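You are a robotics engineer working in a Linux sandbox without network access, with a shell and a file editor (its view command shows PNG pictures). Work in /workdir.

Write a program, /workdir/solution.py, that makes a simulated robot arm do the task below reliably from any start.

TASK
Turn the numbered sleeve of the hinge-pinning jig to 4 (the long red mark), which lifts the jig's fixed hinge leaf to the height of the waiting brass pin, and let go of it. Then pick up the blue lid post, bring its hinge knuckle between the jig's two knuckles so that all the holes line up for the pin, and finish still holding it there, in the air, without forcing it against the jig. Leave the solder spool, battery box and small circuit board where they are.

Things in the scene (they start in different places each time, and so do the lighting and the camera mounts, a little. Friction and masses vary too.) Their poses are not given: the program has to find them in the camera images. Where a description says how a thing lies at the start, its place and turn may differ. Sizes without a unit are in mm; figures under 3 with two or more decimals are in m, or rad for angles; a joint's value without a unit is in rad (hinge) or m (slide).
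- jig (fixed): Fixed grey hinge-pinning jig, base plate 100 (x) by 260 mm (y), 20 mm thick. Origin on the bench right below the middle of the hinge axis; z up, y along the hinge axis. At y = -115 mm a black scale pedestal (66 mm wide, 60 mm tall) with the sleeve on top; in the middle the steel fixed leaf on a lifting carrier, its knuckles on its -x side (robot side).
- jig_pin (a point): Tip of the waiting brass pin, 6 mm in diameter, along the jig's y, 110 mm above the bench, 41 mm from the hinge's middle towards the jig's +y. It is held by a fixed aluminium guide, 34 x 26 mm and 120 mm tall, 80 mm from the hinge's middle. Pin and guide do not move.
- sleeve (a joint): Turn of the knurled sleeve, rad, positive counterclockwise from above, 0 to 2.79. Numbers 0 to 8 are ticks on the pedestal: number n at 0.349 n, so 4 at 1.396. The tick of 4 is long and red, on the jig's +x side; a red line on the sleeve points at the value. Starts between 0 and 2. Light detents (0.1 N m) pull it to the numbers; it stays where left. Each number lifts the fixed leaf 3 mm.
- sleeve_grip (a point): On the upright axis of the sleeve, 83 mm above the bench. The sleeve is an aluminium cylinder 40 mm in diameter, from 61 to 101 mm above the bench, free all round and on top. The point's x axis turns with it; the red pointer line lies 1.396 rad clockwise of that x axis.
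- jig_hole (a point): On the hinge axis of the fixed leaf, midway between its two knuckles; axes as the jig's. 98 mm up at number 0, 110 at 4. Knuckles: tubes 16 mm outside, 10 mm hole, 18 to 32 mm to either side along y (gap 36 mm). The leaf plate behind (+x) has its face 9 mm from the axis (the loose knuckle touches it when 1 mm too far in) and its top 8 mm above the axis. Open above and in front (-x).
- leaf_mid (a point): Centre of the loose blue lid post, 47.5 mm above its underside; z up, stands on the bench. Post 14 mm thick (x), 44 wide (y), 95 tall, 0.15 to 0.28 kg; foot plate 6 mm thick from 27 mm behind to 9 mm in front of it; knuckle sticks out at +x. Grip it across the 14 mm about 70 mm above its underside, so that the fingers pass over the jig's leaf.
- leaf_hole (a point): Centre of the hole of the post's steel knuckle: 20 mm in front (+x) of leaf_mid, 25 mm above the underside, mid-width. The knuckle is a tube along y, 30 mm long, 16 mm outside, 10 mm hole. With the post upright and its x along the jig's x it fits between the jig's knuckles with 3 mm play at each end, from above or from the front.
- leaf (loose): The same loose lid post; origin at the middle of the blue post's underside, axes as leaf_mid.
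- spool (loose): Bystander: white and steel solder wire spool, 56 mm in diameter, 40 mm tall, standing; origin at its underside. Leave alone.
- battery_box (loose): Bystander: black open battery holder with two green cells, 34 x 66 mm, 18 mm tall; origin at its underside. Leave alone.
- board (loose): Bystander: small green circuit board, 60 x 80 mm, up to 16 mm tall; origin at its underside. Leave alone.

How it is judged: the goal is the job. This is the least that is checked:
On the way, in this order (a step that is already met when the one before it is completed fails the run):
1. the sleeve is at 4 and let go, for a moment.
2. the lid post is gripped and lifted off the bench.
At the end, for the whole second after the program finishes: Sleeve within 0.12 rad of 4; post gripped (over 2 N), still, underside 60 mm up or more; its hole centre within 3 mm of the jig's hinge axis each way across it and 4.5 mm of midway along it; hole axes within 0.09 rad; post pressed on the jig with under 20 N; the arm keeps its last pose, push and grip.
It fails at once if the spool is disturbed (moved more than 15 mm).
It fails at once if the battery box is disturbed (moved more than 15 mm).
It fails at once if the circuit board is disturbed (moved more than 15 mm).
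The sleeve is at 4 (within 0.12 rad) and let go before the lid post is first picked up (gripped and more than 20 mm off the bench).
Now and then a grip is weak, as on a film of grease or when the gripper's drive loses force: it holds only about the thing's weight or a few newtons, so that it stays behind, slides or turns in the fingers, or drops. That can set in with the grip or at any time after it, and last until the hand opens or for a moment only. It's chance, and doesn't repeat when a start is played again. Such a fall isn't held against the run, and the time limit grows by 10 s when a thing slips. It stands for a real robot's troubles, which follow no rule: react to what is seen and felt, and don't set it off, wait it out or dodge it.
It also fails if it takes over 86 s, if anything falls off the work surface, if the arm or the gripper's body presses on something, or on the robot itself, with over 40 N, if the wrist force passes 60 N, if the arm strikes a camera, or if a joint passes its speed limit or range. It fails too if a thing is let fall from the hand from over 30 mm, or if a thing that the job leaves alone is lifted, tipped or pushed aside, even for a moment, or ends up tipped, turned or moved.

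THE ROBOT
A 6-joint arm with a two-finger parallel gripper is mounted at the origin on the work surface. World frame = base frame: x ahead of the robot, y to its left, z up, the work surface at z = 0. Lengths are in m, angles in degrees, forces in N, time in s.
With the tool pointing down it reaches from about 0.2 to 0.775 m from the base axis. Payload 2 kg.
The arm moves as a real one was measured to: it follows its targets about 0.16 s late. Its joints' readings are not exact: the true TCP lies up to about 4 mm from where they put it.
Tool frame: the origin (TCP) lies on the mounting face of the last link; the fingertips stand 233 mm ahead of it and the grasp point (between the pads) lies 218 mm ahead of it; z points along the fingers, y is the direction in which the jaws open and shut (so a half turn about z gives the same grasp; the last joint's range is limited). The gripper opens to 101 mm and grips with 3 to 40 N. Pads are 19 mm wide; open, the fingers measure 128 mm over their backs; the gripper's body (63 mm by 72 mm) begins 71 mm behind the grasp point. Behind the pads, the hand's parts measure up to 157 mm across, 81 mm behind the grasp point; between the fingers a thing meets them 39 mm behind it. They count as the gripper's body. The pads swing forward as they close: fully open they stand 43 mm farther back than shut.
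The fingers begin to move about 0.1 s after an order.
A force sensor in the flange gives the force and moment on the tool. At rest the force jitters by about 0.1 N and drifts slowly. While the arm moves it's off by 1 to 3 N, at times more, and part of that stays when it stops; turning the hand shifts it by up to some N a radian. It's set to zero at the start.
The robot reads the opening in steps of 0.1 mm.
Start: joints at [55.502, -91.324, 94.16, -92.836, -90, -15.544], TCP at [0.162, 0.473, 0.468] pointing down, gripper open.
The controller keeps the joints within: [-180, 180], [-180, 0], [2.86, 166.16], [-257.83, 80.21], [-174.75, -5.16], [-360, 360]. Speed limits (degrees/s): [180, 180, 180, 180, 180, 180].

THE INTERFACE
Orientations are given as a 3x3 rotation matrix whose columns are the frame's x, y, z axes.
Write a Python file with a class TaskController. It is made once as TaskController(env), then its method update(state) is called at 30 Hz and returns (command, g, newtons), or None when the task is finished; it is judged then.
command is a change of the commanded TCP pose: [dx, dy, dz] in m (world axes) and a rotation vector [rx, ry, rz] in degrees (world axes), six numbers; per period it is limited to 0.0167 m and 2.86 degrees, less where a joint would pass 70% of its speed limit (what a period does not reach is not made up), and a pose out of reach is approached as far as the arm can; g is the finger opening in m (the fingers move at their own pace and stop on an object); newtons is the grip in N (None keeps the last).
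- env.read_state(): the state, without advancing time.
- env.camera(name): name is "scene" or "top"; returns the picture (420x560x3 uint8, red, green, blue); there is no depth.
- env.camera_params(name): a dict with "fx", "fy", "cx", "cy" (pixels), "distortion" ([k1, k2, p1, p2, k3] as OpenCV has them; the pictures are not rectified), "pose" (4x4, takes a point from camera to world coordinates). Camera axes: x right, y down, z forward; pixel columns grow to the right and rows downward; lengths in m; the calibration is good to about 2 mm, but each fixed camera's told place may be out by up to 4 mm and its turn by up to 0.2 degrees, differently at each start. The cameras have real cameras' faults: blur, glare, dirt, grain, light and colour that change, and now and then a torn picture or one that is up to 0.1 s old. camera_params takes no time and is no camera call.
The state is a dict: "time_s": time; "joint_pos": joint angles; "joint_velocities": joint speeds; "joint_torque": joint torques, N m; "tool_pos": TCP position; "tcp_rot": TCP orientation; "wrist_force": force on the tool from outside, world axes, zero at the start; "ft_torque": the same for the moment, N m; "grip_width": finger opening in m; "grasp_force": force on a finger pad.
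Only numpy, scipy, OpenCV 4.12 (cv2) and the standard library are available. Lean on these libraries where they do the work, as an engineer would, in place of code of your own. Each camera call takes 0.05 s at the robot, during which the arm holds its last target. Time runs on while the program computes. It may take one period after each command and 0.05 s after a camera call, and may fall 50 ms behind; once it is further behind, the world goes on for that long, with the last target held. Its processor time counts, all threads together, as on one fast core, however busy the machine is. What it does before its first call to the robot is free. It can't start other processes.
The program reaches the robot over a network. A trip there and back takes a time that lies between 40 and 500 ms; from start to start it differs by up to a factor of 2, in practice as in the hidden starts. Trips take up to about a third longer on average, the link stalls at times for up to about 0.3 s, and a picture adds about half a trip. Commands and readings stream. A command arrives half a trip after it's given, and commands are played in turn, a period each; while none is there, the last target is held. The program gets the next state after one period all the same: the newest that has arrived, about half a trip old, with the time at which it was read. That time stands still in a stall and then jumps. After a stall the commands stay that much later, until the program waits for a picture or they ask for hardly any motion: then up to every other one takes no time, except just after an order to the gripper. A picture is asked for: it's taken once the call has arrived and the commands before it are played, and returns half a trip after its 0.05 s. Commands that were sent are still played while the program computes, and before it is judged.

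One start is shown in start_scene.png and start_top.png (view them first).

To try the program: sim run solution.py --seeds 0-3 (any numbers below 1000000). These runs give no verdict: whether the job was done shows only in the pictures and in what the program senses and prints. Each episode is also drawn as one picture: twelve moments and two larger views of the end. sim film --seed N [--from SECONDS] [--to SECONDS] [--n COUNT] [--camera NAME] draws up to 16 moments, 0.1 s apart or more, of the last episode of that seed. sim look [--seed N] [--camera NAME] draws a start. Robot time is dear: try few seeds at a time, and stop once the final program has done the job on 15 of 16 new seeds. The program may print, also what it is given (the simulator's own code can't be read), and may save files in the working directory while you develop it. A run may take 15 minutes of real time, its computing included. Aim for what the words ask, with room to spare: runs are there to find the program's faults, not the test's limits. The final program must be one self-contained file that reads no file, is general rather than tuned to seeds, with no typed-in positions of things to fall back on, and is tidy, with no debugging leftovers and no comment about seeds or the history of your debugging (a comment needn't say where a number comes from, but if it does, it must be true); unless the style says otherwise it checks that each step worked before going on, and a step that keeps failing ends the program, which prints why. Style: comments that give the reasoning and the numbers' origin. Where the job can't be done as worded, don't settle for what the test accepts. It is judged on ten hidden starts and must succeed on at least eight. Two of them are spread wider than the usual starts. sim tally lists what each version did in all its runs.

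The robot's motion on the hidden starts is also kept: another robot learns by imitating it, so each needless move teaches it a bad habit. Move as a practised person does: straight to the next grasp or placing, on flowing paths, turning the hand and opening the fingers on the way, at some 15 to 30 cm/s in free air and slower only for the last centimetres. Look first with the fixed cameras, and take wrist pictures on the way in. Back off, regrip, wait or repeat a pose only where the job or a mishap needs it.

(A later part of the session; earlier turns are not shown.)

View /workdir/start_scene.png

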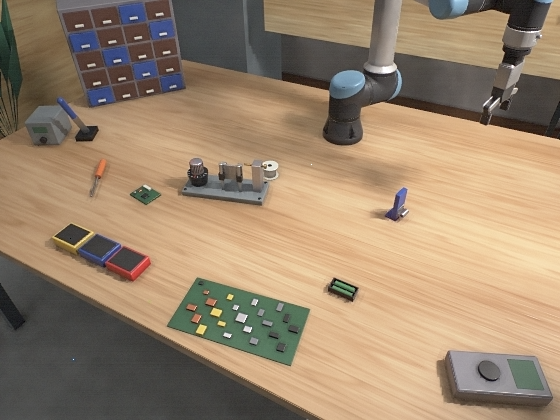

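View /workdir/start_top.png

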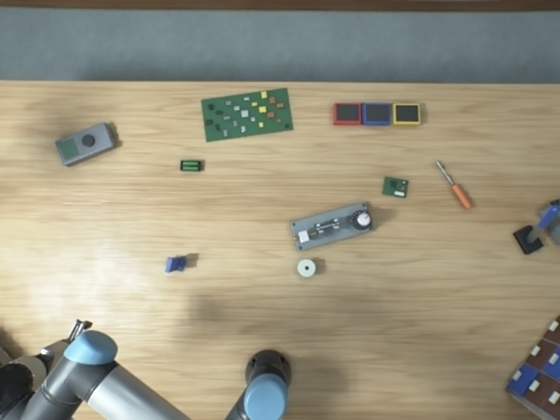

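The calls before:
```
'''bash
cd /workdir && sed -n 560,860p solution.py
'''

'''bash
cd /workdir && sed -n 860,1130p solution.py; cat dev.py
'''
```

```text
ACCELERATION = 0.7                # m/s^2
TURN_RATE = np.radians(80)        # just under the interface's 2.86 degrees a period
JOINT_RATE = np.radians(105)      # the controller cuts commands at 70 % of 180 degrees a second
WRIST_BEHIND = GRASP_AHEAD + 0.1  # roughly where the wrist's axes meet


def wrist_has_room(hand):
    """Whether the wrist is neither folded up against the arm nor out of reach. The elbow was
    seen at 156 degrees, of the 166 allowed, with the wrist 0.27 m from the base's axis."""
    return 0.29 < np.linalg.norm(apply(hand, -WRIST_BEHIND * UP)[:2]) < 0.775


def rounded(corners, radius):
    """Dense points along a polyline whose corners are cut by parabolas."""
    t = np.linspace(0, 1, 60)[:, None]
    points = [corners[:1]]
    for before, corner, after in zip(corners, corners[1:], corners[2:]):
        a, b = (corner + (end - corner) * min(0.5, radius / (np.linalg.norm(end - corner) + 1e-9))
                for end in (before, after))
        points.append((1 - t) ** 2 * a + 2 * t * (1 - t) * corner + t ** 2 * b)
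    return np.vstack(points + [corners[-1:]])


def trajectory(start, goal, via=(), straight=(0, 0), speed=FAST, arrive=SLOW, turn_rate=TURN_RATE):
    """One hand pose per period along a rounded path from start to goal.

    The hand turns on the way, except over the `straight` lengths at the two ends, and the
    last centimetre is taken at the speed `arrive`.
    """
    points = rounded(np.array([start[:3, 3], *via, goal[:3, 3]]), radius=0.08)
    along = np.r_[0, np.cumsum(np.linalg.norm(np.diff(points, axis=0), axis=1) + 1e-7)]
    length = along[-1]
    s = np.linspace(0, length, 400)
    turn = rotvec_between(start, goal)
    first, last = np.minimum(straight, 0.4 * length)
    turned = gaussian_filter1d(np.clip((s - first) / (length - first - last), 0, 1), 6, mode="nearest")
    turned = (turned - turned[0]) / (turned[-1] - turned[0])
    positions = np.column_stack([np.interp(s, along, c) for c in points.T])
    # The base swings with the wrist's bearing, and the last joint has to undo that as well as turn.
    wrist = positions - WRIST_BEHIND * Rotation.from_rotvec(np.outer(turned, turn)).apply(start[:3, 2])
    swing = np.diff(np.unwrap(np.arctan2(wrist[:, 1], wrist[:, 0])))
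    joint_step = np.maximum(np.abs(swing), np.abs(swing - np.diff(turned) * turn[2]))
    # Speed is planned over a measure of distance in which turning at the limit counts as `speed`.
    step = np.max([np.diff(s), np.diff(turned) * np.linalg.norm(turn) * speed / turn_rate,
                   joint_step * speed / JOINT_RATE], axis=0)
    u = np.r_[0, np.cumsum(step)]
    limit = np.where(u[-1] - u < 0.01, min(arrive, speed), speed)
    limit[[0, -1]] = 0
    v = np.sqrt((limit ** 2 + 2 * ACCELERATION * np.abs(u[:, None] - u)).min(1))
    times = np.r_[0, np.cumsum(2 * step / (v[1:] + v[:-1]))]
    at = np.interp(np.arange(1, np.ceil(times[-1] / PERIOD) + 1) * PERIOD, times, s)
    positions = np.column_stack([np.interp(at, s, c) for c in positions.T])
    turns = Rotation.from_rotvec(np.outer(np.interp(at, s, turned), turn)).as_matrix()
    return [frame(p, R @ start[:3, :3]) for p, R in zip(positions, turns)]


# ---------------------------------------------------------------- the job

TRIES = 5
CRUISE = 0.19                     # grasp point's height at which the fingertips clear the jig by 5 cm
FINGER_ROOM = 0.028               # added to a thing's width: 14 mm a side for camera and arm errors
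# The wrist's moment is far steadier than its force. Divided by the lever from the sensor to
# the pads (moment over force, measured on the sleeve) it gives the sideways push on them.
SENSOR_LEVER = 0.322
HAND_STIFFNESS = 32e3             # N/m between the joints' readings and the pads, measured on the sleeve
# Where the jaws point, from the jig's x, when the sleeve reaches 4: the scene camera then
# sees the pointer between the fingers.
JAWS_AT_FOUR = np.radians(75)
STANDOFF = 0.028                  # in front of the hinge: 12 mm of air between the knuckles
DEPTH = -0.5 * MM                 # the hole's aim along the jig's x; the leaf plate is met at +1 mm


class TaskController:
    """The job is written as a generator that yields once a period, after setting the hand's target."""

    def __init__(self, env):
        self.env = env
        self.cameras = {"top": Camera(env.camera_params("top"), blur=0.8, halo=0),
                        "scene": Camera(env.camera_params("scene"), blur=0.55, halo=0.6)}
        self.state = env.read_state()
        self.hand = self.sent = self.start = self.measured_hand()
        self.opening, self.squeeze = self.state["grip_width"], 10
        self.jig = self.post = self.post_home = self.clutter = None
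        self.untouched_moment = self.state["ft_torque"]
        self.holding = False
        self.gripped_at = self.firm_force = None
        self.sound_slides = [np.zeros(3)]
        self.job = self.run()

    def update(self, state):
        self.state = state
        try:
            next(self.job)
        except StopIteration:
            return None
        except Failure as failure:
            print(f"Stopped: {failure}.")
            return None
        shift = apply(self.hand, -GRASP_AHEAD * UP) - apply(self.sent, -GRASP_AHEAD * UP)
        turn = np.degrees(rotvec_between(self.sent, self.hand))
        self.sent = self.hand
        return np.r_[shift, turn], self.opening, self.squeeze

    def run(self):
        yield from self.set_sleeve(self.survey())
        for attempt in range(TRIES + 1):
            try:
                if attempt > 0 and not self.post_is_ready():
                    yield from self.rescue_post()
                elif (yield from self.fetch_post()):
                    print("Done: the sleeve is at 4 and the post is held in line with the pin.")
                    return
                elif attempt == 0:
                    continue                               # it stands between the open fingers: just grip again
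            except PostLost as lost:
                print(f"Recovering: {lost}.")
            yield from self.find_post_again()
        raise Failure("the post keeps slipping or will not line up")

    # ---- senses and moves

    def measured_hand(self):
        return frame(self.state["tool_pos"], self.state["tcp_rot"]) @ pose(GRASP_AHEAD * UP)

    def side_force(self, free_moment):
        """Level force on the pads of the upright hand, given the moment when nothing touched them."""
        return np.cross(UP, self.state["ft_torque"] - free_moment) / SENSOR_LEVER

    def look(self, *names):
        return {name: self.env.camera(name) for name in names}

    def tick(self):
        """Let one period pass, keeping watch on a held post."""
        yield
        if self.holding and self.state["grip_width"] < POST_THICKNESS - 0.005:
            self.holding, self.gripped_at = False, None
            raise PostLost("the post slipped out of the fingers")
        if self.gripped_at is not None and self.state["time_s"] > self.gripped_at + 0.08:
            # Once built up, a sound grip reads over 80 % of the order and stays within 1 N.
            force = self.state["grasp_force"]
            self.firm_force = self.firm_force or force
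            if force < 0.65 * self.squeeze or abs(force - self.firm_force) > 2.5:
                raise BadGrip("the grip gave way")

    def wait(self, seconds):
        for _ in range(round(seconds / PERIOD)):
            yield from self.tick()

    def wait_until(self, condition, seconds=2.5):
        """Returns whether the condition came true. The limit covers a slow link that also stalls."""
        for _ in range(round(seconds / PERIOD)):
            if condition():
                return True
            yield from self.tick()
        return False

    def move(self, goal, unless=lambda: False, **how):
        """Returns False if the move was given up because `unless` came true."""
        for self.hand in trajectory(self.hand, goal, **how):
            yield from self.tick()
            if unless():
                return False
        return True

    def arrived(self, within=1.5 * MM):
        return np.linalg.norm((self.measured_hand() - self.hand)[:3, 3]) < within

    def settle(self):
        """Wait for the hand to arrive. Commands that the controller cut short are not made
        up by it, so if the hand stops elsewhere, send it the rest of the way."""
        for _ in range(2):
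            if (yield from self.wait_until(self.arrived, 1.5)):
                return
            goal, self.hand = self.hand, self.measured_hand()
            self.sent = self.hand
            yield from self.move(goal, speed=0.1, turn_rate=TURN_RATE / 2)
        raise Failure("the hand cannot reach its target")

    def nearer_grip(self, goal, last_joint_limit=230):
        """Of a hand pose and its half turn, the one with less turning, unless that would wind the
        last joint so far (degrees) that half a turn more could not follow."""
        swing = np.arctan2(goal[1, 3], goal[0, 3]) - np.arctan2(self.hand[1, 3], self.hand[0, 3])

        def effort(option):
            twist = rotvec_between(self.hand, option) @ self.hand[:3, 2]
            last_joint = self.state["joint_pos"][5] + np.degrees(twist + swing)
            return max(abs(last_joint), last_joint_limit), abs(twist)

        return min(goal, goal @ pose(rotvec=np.pi * UP), key=effort)

    def overhead(self, height=CRUISE):
        """The point straight above the hand at the given height, or the hand's own if that is higher."""
        return np.r_[self.hand[:2, 3], max(self.hand[2, 3], height)]

    def reach(self, goal, width):
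        """Open the fingers for a thing of the given width and go to its grasp in one arc:
        up out of where the hand is, across, and down."""
        self.opening = width + FINGER_ROOM
        if np.linalg.norm((goal - self.hand)[:3, 3]) > 0.01:
            low = self.hand[2, 3] < CRUISE - 0.01
            via = [self.overhead()] * int(low) + [np.r_[goal[:2, 3], CRUISE]]
            yield from self.move(goal, via=via, straight=(0.04 * low, 0.06))
        elif not np.allclose(goal, self.hand):             # the fingers are round it already
            yield from self.move(goal, arrive=FAST)
        else:
            return
        yield from self.wait(0.1)                          # with the fingers' own delay, this covers the arm's lag

    def close_on(self, width, newtons, slack=0.004):
        """Close the fingers; returns whether they stopped on a thing of that width, or up to `slack` more."""
        self.opening, self.squeeze = 0.0, newtons
        for _ in range(round(2.5 / PERIOD)):
            opening = self.state["grip_width"]
            if opening > width + FINGER_ROOM - 0.004:
                self.untouched_moment = self.state["ft_torque"]
            elif opening < width - 0.005 or opening < width + slack and self.state["grasp_force"] > 1.5:
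                return opening > width - 0.005
            yield
        return False

    def let_go(self, width):
        """Open the fingers, and wait for their 0.1 s delay and for the pads to part from the thing."""
        self.holding, self.opening = False, width + FINGER_ROOM
        yield from self.wait(0.3)

    # ---- looking

    def survey(self):
        """Find the jig and the post from the start pose. Returns the sleeve's readings."""
        for _ in range(TRIES):
            pictures = self.look("top", "scene")
            found = find_jig(self.cameras, pictures)
            if found is None:
                missing = "jig"
                continue
            # The slanting scene view makes more of its calibration error than the top view does.
            self.jig = on_bench((0.65, 0.65, 0.5) * found["top"] + (0.35, 0.35, 0.5) * found["scene"])
            for name, camera in self.cameras.items():
                camera.pose[:2, 3] += self.jig[:2, 3] - found[name][:2]
            readings = read_sleeve(self.cameras, pictures, self.jig)
            self.post = find_standing_post(self.cameras, pictures, self.jig)
            if readings and self.post is not None:
                self.clutter = find_clutter(self.cameras["top"], pictures["top"], self.post)
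                return readings
            missing = "post" if readings else "sleeve's pointer"
        raise Failure(f"the cameras do not show the {missing}")

    def clear_the_view(self):
        """From the start pose the arm hides nothing from either camera."""
        yield from self.move(self.nearer_grip(self.start, 150), via=[self.overhead()], straight=(0.04, 0), arrive=FAST)
        yield from self.settle()

    def find_post_again(self):
        """After a slip or a put-down: find where, and how, the post now lies."""
        if self.opening == 0:
            yield from self.let_go(max(self.state["grip_width"], POST_THICKNESS))
        yield from self.move(frame(self.overhead(), self.hand[:3, :3]), arrive=FAST)
        # Often it still stands where it stood, and the scene camera can tell from here.
        if is_upright(self.post):
            yield from self.wait(0.2)
            likeness, post = fit_standing_post(self.cameras, self.look("scene"), self.jig, self.post[:3, 3] * (1, 1, 0),
                                               yaw_of(self.post) + np.array([-0.4, 0, 0.4]))
            if likeness < 1.7 * POST_SEEN:                 # stricter, as there is no second view to agree
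                self.post = post
                return
        yield from self.clear_the_view()
        for _ in range(2):
            self.post = find_fallen_post(self.cameras, self.look("top", "scene"), self.jig)
            if self.post is not None:
                if is_upright(self.post) and self.post[2, 3] < 0.008:
                    self.post = on_bench([*self.post[:2, 3], yaw_of(self.post)])
                return
        raise Failure("the post fell and is not to be seen within reach")

    # ---- the sleeve

    def set_sleeve(self, readings):
        """Turn the sleeve to 4. The result is checked once the open hand has reached the post."""
        def read(*names):
            return read_sleeve(self.cameras, self.look(*names), self.jig)

        for _ in range(TRIES):
            jaws = self.jig @ pose(rotvec=(JAWS_AT_FOUR - (SLEEVE_GOAL - sleeve_number(readings)) * SLEEVE_STEP) * UP)
            # At 80 mm the fingertips stay 10 mm above the pedestal.
            grip = frame(apply(self.jig, SLEEVE_AXIS + 0.080 * UP), hand_axes(jaws[:3, 0]))
            yield from self.reach(self.nearer_grip(grip), SLEEVE_WIDTH)
            readings = yield from self.turn_sleeve(readings)
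            yield from self.let_go(SLEEVE_WIDTH)
            glimpse = readings or read("scene")            # after a slip, see where it stayed
            if sleeve_number(glimpse) not in (SLEEVE_GOAL, None):
                readings = glimpse
            else:
                # With the hand at the post, the top camera has the sleeve in view again.
                yield from self.reach(self.post_grasp(), POST_THICKNESS)
                if sleeve_number(pooled(read("top"), readings)) == SLEEVE_GOAL:
                    return
                yield from self.clear_the_view()           # in case the arm was in the way
                readings = pooled(read("top", "scene"), readings)
                if not readings:
                    raise Failure("the sleeve's pointer cannot be seen after the turn")
                if sleeve_number(readings) == SLEEVE_GOAL:
```

```text
                if sleeve_number(readings) == SLEEVE_GOAL:
                    return
            print(f"Recovering: the sleeve stopped at {sleeve_number(readings)}.")
        raise Failure("the sleeve will not stay at 4")

    def give_way(self, free_moment, rotation):
        """Steer the hand on the sleeve towards where it would be free of side load, and return that place.

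        It is worked out from readings of one instant, so following it is stable however late they are.
        """
        hand, force = self.measured_hand(), self.side_force(free_moment)
        jaws = hand[:3, 1]
        # If one finger has stalled short, the sleeve lies further off by half the extra opening.
        stall = max(self.state["grip_width"] - SLEEVE_WIDTH, 0) / 2 * np.clip(force @ jaws, -1, 1)
        unloaded = hand[:3, 3] + force / HAND_STIFFNESS + stall * jaws
        step = np.clip(0.35 * (unloaded - self.hand[:3, 3]), -MM, MM) * (1, 1, 0)
        self.hand = frame(self.hand[:3, 3] + step, rotation)
        return unloaded

    def twist(self, angle, free_moment):
        """Turn the hand on the sleeve. Returns what was felt each period: the jaws' direction,
        the unloaded place, the turn so far and the twisting moment."""
        start = self.hand
        goal = frame(start[:3, 3], pose(rotvec=angle * UP)[:3, :3] @ start[:3, :3])
        felt = []
        path = [start] * 2 + trajectory(start, goal, arrive=FAST, turn_rate=0.8 * TURN_RATE)
        for k, target in enumerate(path + [goal] * 45):
            unloaded = self.give_way(free_moment, target[:3, :3])
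            hand = self.measured_hand()
            turned = rotvec_between(start, hand)[2]
            felt.append((hand[:2, 1], unloaded[:2], turned, self.state["ft_torque"][2]))
            # Stay until the arm has caught up, and enough of the turn has come back over the link.
            if k >= len(path) + 5 and abs(turned) > min(0.55, 0.85 * abs(angle)):
                break
            yield
        return map(np.array, zip(*felt))

    def turn_sleeve(self, readings):
        """Grip the sleeve, turn it to 4 and learn where its axis is. Returns the readings moved
        on by the turn, or none if the sleeve slipped."""
        # Gently, as the hand may be up to 11 mm off centre.
        if not (yield from self.close_on(SLEEVE_WIDTH, 10, slack=0.022)):
            raise Failure("the fingers did not close on the sleeve")
        free_moment = self.untouched_moment
        for k in range(45):
            self.give_way(free_moment, self.hand[:3, :3])
            yield
            if k >= 5 and self.state["grip_width"] < SLEEVE_WIDTH + 0.003:
                break
        self.squeeze = 25                                  # ample for the 0.25 N m measured at a detent
        angle = (SLEEVE_GOAL - sleeve_number(readings)) * SLEEVE_STEP
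        jaws, places, turned, moments = yield from self.twist(angle, free_moment)

        # The axis lies midway between the pads in every direction that the jaws passed through.
        # The small ridge keeps the old estimate along a direction that a short turn hardly probed.
        moving = np.abs(turned) > 0.01
        A, offsets = jaws[moving], (jaws * (places - apply(self.jig, SLEEVE_AXIS)[:2])).sum(1)[moving]
        shift = np.linalg.solve(A.T @ A + 0.05 * np.eye(2), A.T @ offsets)
        for T in (self.jig, self.post, *(camera.pose for camera in self.cameras.values())):
            T[:2, 3] += shift

        offset = detent_offset(turned, moments)
        if offset is None:
            return []
        # Friction can hold the sleeve off its number. If it did, turn on into the detent of 4.
        rest = (SLEEVE_GOAL - sleeve_number([reading - offset for reading in readings])) * SLEEVE_STEP - offset - angle
        if abs(rest) > 0.06:
            yield from self.twist(rest, free_moment)
            angle += rest
        return [reading + angle for reading in readings]

    # ---- the post

    def post_grasp(self):
        return self.nearer_grip(frame(apply(self.post, POST_GRASP), hand_axes(self.post[:3, 0])))

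    def grip_post(self, width):
        """Close on the post. Returns its pose in the hand."""
        if not (yield from self.close_on(width, 38)):
            raise PostLost("the fingers did not close on the post")
        self.holding = True
        return np.linalg.inv(self.hand) @ self.post

    def hand_for(self, held, x):
        """Hand pose that puts the post upright with its hole x beyond the middle of the hinge."""
        return self.jig @ pose(HINGE - POST_HOLE + (x, 0, 0)) @ np.linalg.inv(held)

    def carry(self, goal, before, **how):
        """Lift the post and bring it by way of `before` to the goal, over the jig if that is in the way."""
        route = np.linspace(self.hand[:3, 3], before, 30) * (1, 1, 0) + 0.1 * UP
        # The post sweeps 35 mm as it turns. Its underside hangs 70 mm below the grasp point, so
        # it passes 45 mm above the tallest bystander, or 25 mm above the jig.
        height = 0.215 if JIG_AT_FOUR.near(apply(np.linalg.inv(self.jig), route), 0.045) else 0.155
        via = [self.overhead(height), np.r_[before[:2], max(before[2], height)]]
        yield from self.move(goal, via=via, straight=(0.03, 0.02), **how)

    def put_down(self, goal):
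        """Take the hand to where the post stands on the bench, and let go. The post may have slid
        down by up to 35 mm, so the grip is eased before that: it still holds the post's weight,
        but lets the bench push the post back up between the pads."""
        self.gripped_at = None
        if np.linalg.norm((goal - self.hand)[:2, 3]) > 0.02:
            yield from self.carry(pose(0.04 * UP) @ goal, goal[:3, 3], arrive=0.15)
        self.squeeze = 6
        yield from self.move(goal, speed=0.1, arrive=0.04)
        yield from self.wait(0.15)                         # with the fingers' own delay, this covers the arm's lag
        yield from self.let_go(self.state["grip_width"])

    def hand_is_clear(self, hand, width):
        """Whether the hand can close there on a thing of that width without touching jig or bystanders."""
        back = (width + FINGER_ROOM) / 2 + 0.014           # the fingers are 14 mm thick
        # Half sizes across and along the jaws, and extent along the fingers: pads, links, body.
        blocks = (((0.010, back), (-0.04, 0.010)), ((0.012, back + 0.008), (-0.075, -0.04)), ((0.032, 0.04), (-0.22, -0.075)))
        points = apply(hand, [(i * x, j * y, z) for (x, y), span in blocks for z in np.linspace(*span, 7)
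                              for i in (-1, 1) for j in np.linspace(-1, 1, 7)])
        at_jig = apply(np.linalg.inv(self.jig), points)
        # The tallest bystander measures 40 mm. The jig shows as clutter too, but has its own test.
        low = [p for p, q in zip(points, at_jig * (1, 1, 0)) if p[2] < 0.045 and not JIG_AT_FOUR.near(q[None], 0.015)]
        on_clutter = low and self.cameras["top"].sample(self.clutter, np.array([low])).max() > 0.8
        return not on_clutter and not JIG_AT_FOUR.near(at_jig, 0.004)

    def post_is_ready(self):
        """Whether the post stands on the bench with room for the usual grasp."""
        return is_upright(self.post) and self.post[2, 3] < MM and self.hand_is_clear(self.post_grasp(), POST_THICKNESS)

    def rescue_grasps(self):
        """Grasps of a fallen post, best first: (hand pose, width, whether the post can be stood up from it)."""
        along = self.post[:3, 2]
        if is_upright(self.post):
            ways, aside = [(1, -UP, 0.075, True), (0, -UP, 0.075, True)], -self.post[:3, 0]
        else:
            across, aside = int(abs(self.post[2, 1]) < abs(self.post[2, 0])), UP      # grip along its level axis
            # Up to 45 mm the steel leaf makes the post thicker, but not wider.
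            heights = ((0.070, 0.060), (0.055, 0.040, 0.028, 0.015))[across]
            # With the hand slanted halfway between straight down and along the post, it is
            # slanted just as much once the post is upright, and clears the bench both times.
            ways = [(across, unit(-UP - along), heights[0], True)]
            ways += [(across, unit(slant * along - UP), height, False) for slant in (0, 0.35) for height in heights]
        for across, fingers, height, stands in ways:
            jaws = self.post[:3, across]
            fingers = unit(fingers - jaws * (fingers @ jaws))
            for offset in (0, 0.004, 0.008, 0.012):
                pads = apply(self.post, height * UP) + offset * aside
                pads[2] = max(pads[2], 0.023)              # the fingertips' corners reach 18 mm lower
                # Swinging on their links, the pads stand about 6 mm back at 44 mm of opening.
                hand = frame(pads + (0.001, 0.006)[across] * fingers, hand_axes(jaws, fingers))
                yield hand, (POST_THICKNESS, POST_WIDTH)[across], stands

    def hover_over(self, goal, height):
        """With a slanted hand some joints turn fast and commands may be cut short, so go
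        gently and make sure of the place before coming down."""
        over = frame(np.r_[goal[:2, 3], height], goal[:3, :3])
        yield from self.move(over, via=[self.overhead(height)], straight=(0.07, 0), speed=0.18, turn_rate=0.7 * TURN_RATE)
        yield from self.settle()

    def rescue_post(self):
        """Bring a fallen post back to its first place, which is known to be free: upright if
        there is room for such a grasp, or else lying, to be stood up from there."""
        for grasp, width, stands in self.rescue_grasps():
            if wrist_has_room(grasp) and self.hand_is_clear(grasp, width):
                break
        else:
            raise Failure("the post has fallen where the fingers have no room")
        grasp = self.nearer_grip(grasp, 130)
        self.opening = width + FINGER_ROOM
        yield from self.hover_over(grasp, CRUISE)
        yield from self.move(grasp, speed=0.1, arrive=0.04)
        yield from self.settle()
        held = yield from self.grip_post(width)
        if JIG_TALL_PARTS.near(apply(np.linalg.inv(self.jig) @ self.post, POST.points) * (1, 1, 0) + 0.1 * UP, 0.005):
            yield from self.move(pose(0.025 * UP - 0.04 * self.jig[:3, 0]) @ self.hand, speed=SLOW)    # out from under the leaf
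        home = self.post_home[:2, 3]
        turns = [on_bench([*home, yaw]) for yaw in np.radians(np.arange(0, 360, 15))]
        if stands:
            places = turns
        else:
            # As it lay, but crosswise to the arm, so that the hand can slant along it next time.
            lowest = min(apply(self.post, POST.points)[:, 2].min(), grasp[2, 3] - 0.018)
            lying = pose(-np.r_[apply(self.post, POST_MIDDLE)[:2], lowest]) @ self.post
            places = [place for place in (T @ lying for T in turns) if abs(place[:2, 2] @ unit(home)) < 0.3]

        def effort(place):
            goal = place @ np.linalg.inv(held)
            on_the_way = trajectory(self.hand, goal)[::10] + [goal]
            return not all(map(wrist_has_room, on_the_way)), np.linalg.norm(rotvec_between(self.hand, goal))

        self.post = min(places, key=effort)
        goal = pose(2 * MM * UP) @ self.post @ np.linalg.inv(held)
        yield from self.hover_over(goal, 0.215)
        yield from self.move(pose(0.015 * UP) @ goal, speed=0.1)
        yield from self.settle()
        yield from self.put_down(goal)

    def measure_slide(self, unslid, last):
        """How the post sits in the fingers, as parameters of slid(); None if it cannot be seen."""
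        yield from self.settle()
        for _ in range(2):
            slide = find_held_post(self.cameras["scene"], self.look("scene")["scene"], self.jig, self.hand @ unslid, last)
            yield from self.tick()
            if slide is not None:
                break
        return slide

    def fetch_post(self):
        """Pick the post up and line it up in the hinge. If the grip fails, put it back and return False."""
        self.post_home = self.post if self.post_home is None else self.post_home
        grasp = self.post_grasp()
        yield from self.reach(grasp, POST_THICKNESS)
        unslid = yield from self.grip_post(POST_THICKNESS)
        self.gripped_at, self.firm_force = self.state["time_s"], None
        try:
            yield from self.line_up(unslid)
            return True
        except BadGrip as fault:
            # The camera cannot measure a slip finely enough to make up for it; a fresh grip undoes it.
            print(f"Recovering: {fault}, so the post goes back to be gripped afresh.")
        self.gripped_at = None
        x, y, _ = apply(np.linalg.inv(self.jig), self.hand[:3, 3])
        if -0.085 < x < 0 and abs(y) < 0.03:               # at the hinge: straight out first
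            yield from self.move(pose(-(0.09 + x) * self.jig[:3, 0]) @ self.hand, arrive=FAST)
        yield from self.put_down(grasp)
        return False

    def line_up(self, unslid):
        """Carry the post to the front of the hinge, see how it sits in the fingers, and go in."""
        front = self.hand_for(unslid, -STANDOFF)
        yield from self.carry(front, front[:3, 3] - 0.04 * self.jig[:3, 0])
        slide, seen_inside = np.zeros(3), []
        for _ in range(3):
            slide = yield from self.measure_slide(unslid, slide)
            if slide is None:
                raise BadGrip("the camera does not show the post in the fingers")
            if has_slipped(slide, self.sound_slides):
                if slide[1] > -6 * MM:                     # if a fresh grip looks the same, the camera is at fault
                    self.sound_slides.append(slide / 2)
                raise BadGrip("the post has moved in the fingers")
            if (yield from self.insert(unslid, slide, seen_inside)):
                return
            print("Recovering: the post does not sit right in the hinge.")
            yield from self.move(front, via=[self.hand[:3, 3] - 0.8 * STANDOFF * self.jig[:3, 0]], speed=SLOW)
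        raise BadGrip("the knuckle will not go in")

    def insert(self, unslid, slide, seen_inside):
        """From in front of the hinge, line up and go in. Returns whether the post then sits there
        free and unslipped. `seen_inside` collects the slides seen there with this grip."""
        # Along the hinge only the camera knows where the hole is. In height the arm is the better
        # judge (0.5 mm against 1.2 mm, by touch), as it took the post off the jig's own bench.
        hole = apply(slid(slide), POST_HOLE) - POST_HOLE
        held = unslid @ pose((0, hole[1], 0.3 * np.clip(hole[2], -3.5 * MM, 2 * MM)))
        free_moment = self.state["ft_torque"]

        def push():
            return self.side_force(free_moment) @ self.jig[:3, :3]

        # Slowly, since a touch is felt up to half a second late.
        if not (yield from self.move(self.hand_for(held, DEPTH), via=[self.hand_for(held, 0.005 - STANDOFF)[:3, 3]],
                                     speed=0.045, arrive=0.03, unless=lambda: np.linalg.norm(push()) > 4)):
            return False
        now = yield from self.measure_slide(unslid, slide)
        if push()[0] < -1.5:                               # it lies against the leaf plate: ease off
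            yield from self.move(self.hand_for(held, DEPTH - 1.5 * MM))
            yield from self.wait(0.7)
        if now is None or np.linalg.norm(push()) > 2:
            return False
        # If it looks the same as last time, and had not slipped when seen from in front since,
        # it is only the jig, hiding part of the post, that makes it look different here.
        slipped = has_slipped(now, [slide, *seen_inside])
        seen_inside.append(now)
        return not slipped

# ---- development wrapper
import pickle,os,time as _t
np.set_printoptions(suppress=True,precision=2,linewidth=200)
Base=TaskController
_fh=find_held_post
def find_held_post(cam,pic,jig,uns,last):
    q=_fh(cam,pic,jig,uns,last)
    CUR.rec['held'].append((pic,jig.copy(),uns,last,q,cam.pose.copy()))
    if q is not None:
        m=Match(cam,pic,POST,uns@slid(last),8);m.ignore(FINGERS_ON_POST,uns);m.ignore(JIG_AT_FOUR,jig)
        print(' held t=%.1f'%CUR.state['time_s'],q*[1e3,1e3,57.3],'cost %.2f'%m.cost(uns@slid(q+(0,HELD_POST_BIAS,0))),'grip %.1f'%CUR.state['grasp_force'])
    else: print(' held None')
    return q
_rs=read_sleeve
def read_sleeve(c,p,j):
    t=_rs(c,p,j);print(' sleeve',list(p),np.degrees(t),'t=%.1f'%CUR.state['time_s']);return t
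_fd=detent_offset
def detent_offset(t,m):
    o=_fd(t,m);u=np.abs(t)>.07;A=np.c_[-np.sin(18*t),np.cos(18*t),t*0+1][u];w=np.linalg.lstsq(A,m[u],rcond=None)[0];print(' clicks amp %.3f res %.3f'%(np.hypot(*w[:2]),np.std(m[u]-A@w)),o and round(o*57.3,1));return o
_fp=fit_fallen_post
def fit_fallen_post(*a):
    k,T=_fp(*a);print(' fallen %.2f'%k,T[:3,3]*1e3,'up',T[2,:3],'t=%.1f'%CUR.state['time_s']);return k,T
_fs=fit_standing_post
def fit_standing_post(*a):
    k,T=_fs(*a)
    if CUR.state['time_s']>5:print(' standing %.2f'%k,T[:3,3]*1e3,'t=%.1f'%CUR.state['time_s'])
    return k,T
class TaskController(Base):
    def __init__(s,env):
        global CUR;CUR=s
        s.rec={'log':[],'pics':[],'held':[],'cp':{n:env.camera_params(n) for n in('top','scene')}};super().__init__(env)
    def look(s,*n):
        p=super().look(*n);s.rec['pics'].append((s.state['time_s'],p,s.jig if s.jig is None else s.jig.copy(),{k:c.pose.copy() for k,c in s.cameras.items()}));return p
    def update(s,st):
        s.rec['log'].append((s.hand.copy(),s.opening,s.squeeze,st))
        r=super().update(st)
        if r is not None and DROP and s.gripped_at is not None and not hasattr(s,'dropped') and st['time_s']>s.gripped_at+DROP[int(s.rec['cp']['top']['pose'][0,3]*1e5)%len(DROP)]:
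            s.dropped=st['time_s'];print(' forced drop t=%.1f'%s.dropped,s.hand[:3,3])
        if r is not None and hasattr(s,'dropped') and st['time_s']<s.dropped+.45: r=(r[0],.022,r[2])
        if r is None:
            n=int(abs(s.rec['cp']['top']['pose'][0,3])*1e7)%100000*1000+int(st['time_s']*10);pickle.dump(s.rec,open(f'data/r{n}.pkl','wb'));print(' rec',n)
        return r
    def turn_sleeve(s,a):
        j=s.jig.copy();ok=yield from super().turn_sleeve(a);print(' jig',j[:2,3]*1e3,round(yaw_of(j)*57.3),'shift',(s.jig-j)[:2,3]*1e3,'post',s.post[:2,3]*1e3,round(yaw_of(s.post)*57.3));return ok
    def touch(s,d,far):
        yield from s.wait(.6);h0=s.hand.copy();m0=s.state['ft_torque'];f0=s.state['wrist_force'][2];tr=[]
        for i in range(int(far/.004*30)+15):
            s.hand=pose(d*.004/30)@s.hand;yield
            f=-(s.side_force(m0)@d) if abs(d[2])<.5 else s.state['wrist_force'][2]-f0
            tr.append(((s.measured_hand()-h0)[:3,3]@d*1e3,f))
            if f>(2 if abs(d[2])<.5 else 5):break
        else: tr=None
        yield from s.move(h0,speed=.04)
        if tr is None:return np.nan
        x,f=tr[-1];return x-f/(25 if abs(d[2])<.5 else 40)
    def run(s):
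        yield from super().run()
        print(' finished t=%.1f'%s.state['time_s'])
        if not PROBE:return
        s.gripped_at=None
        X,Y=s.jig[:3,0],s.jig[:3,1];H=s.hand.copy()
        a=yield from s.touch(X,.005);b=yield from s.touch(Y,.007);c=yield from s.touch(-Y,.007)
        yield from s.move(pose(.021*UP)@H,speed=.06);yield from s.move(pose(.021*UP+.012*Y+(a-1.5)*MM*X)@H,speed=.06)
        d=yield from s.touch(-UP,.01)
        s.rec['true']=(1-a,(c-b)/2,d-5)
        print(' TRUE x %.1f y %.1f (play %.1f) z %.1f'%(1-a,(c-b)/2,b+c,d-5))
```

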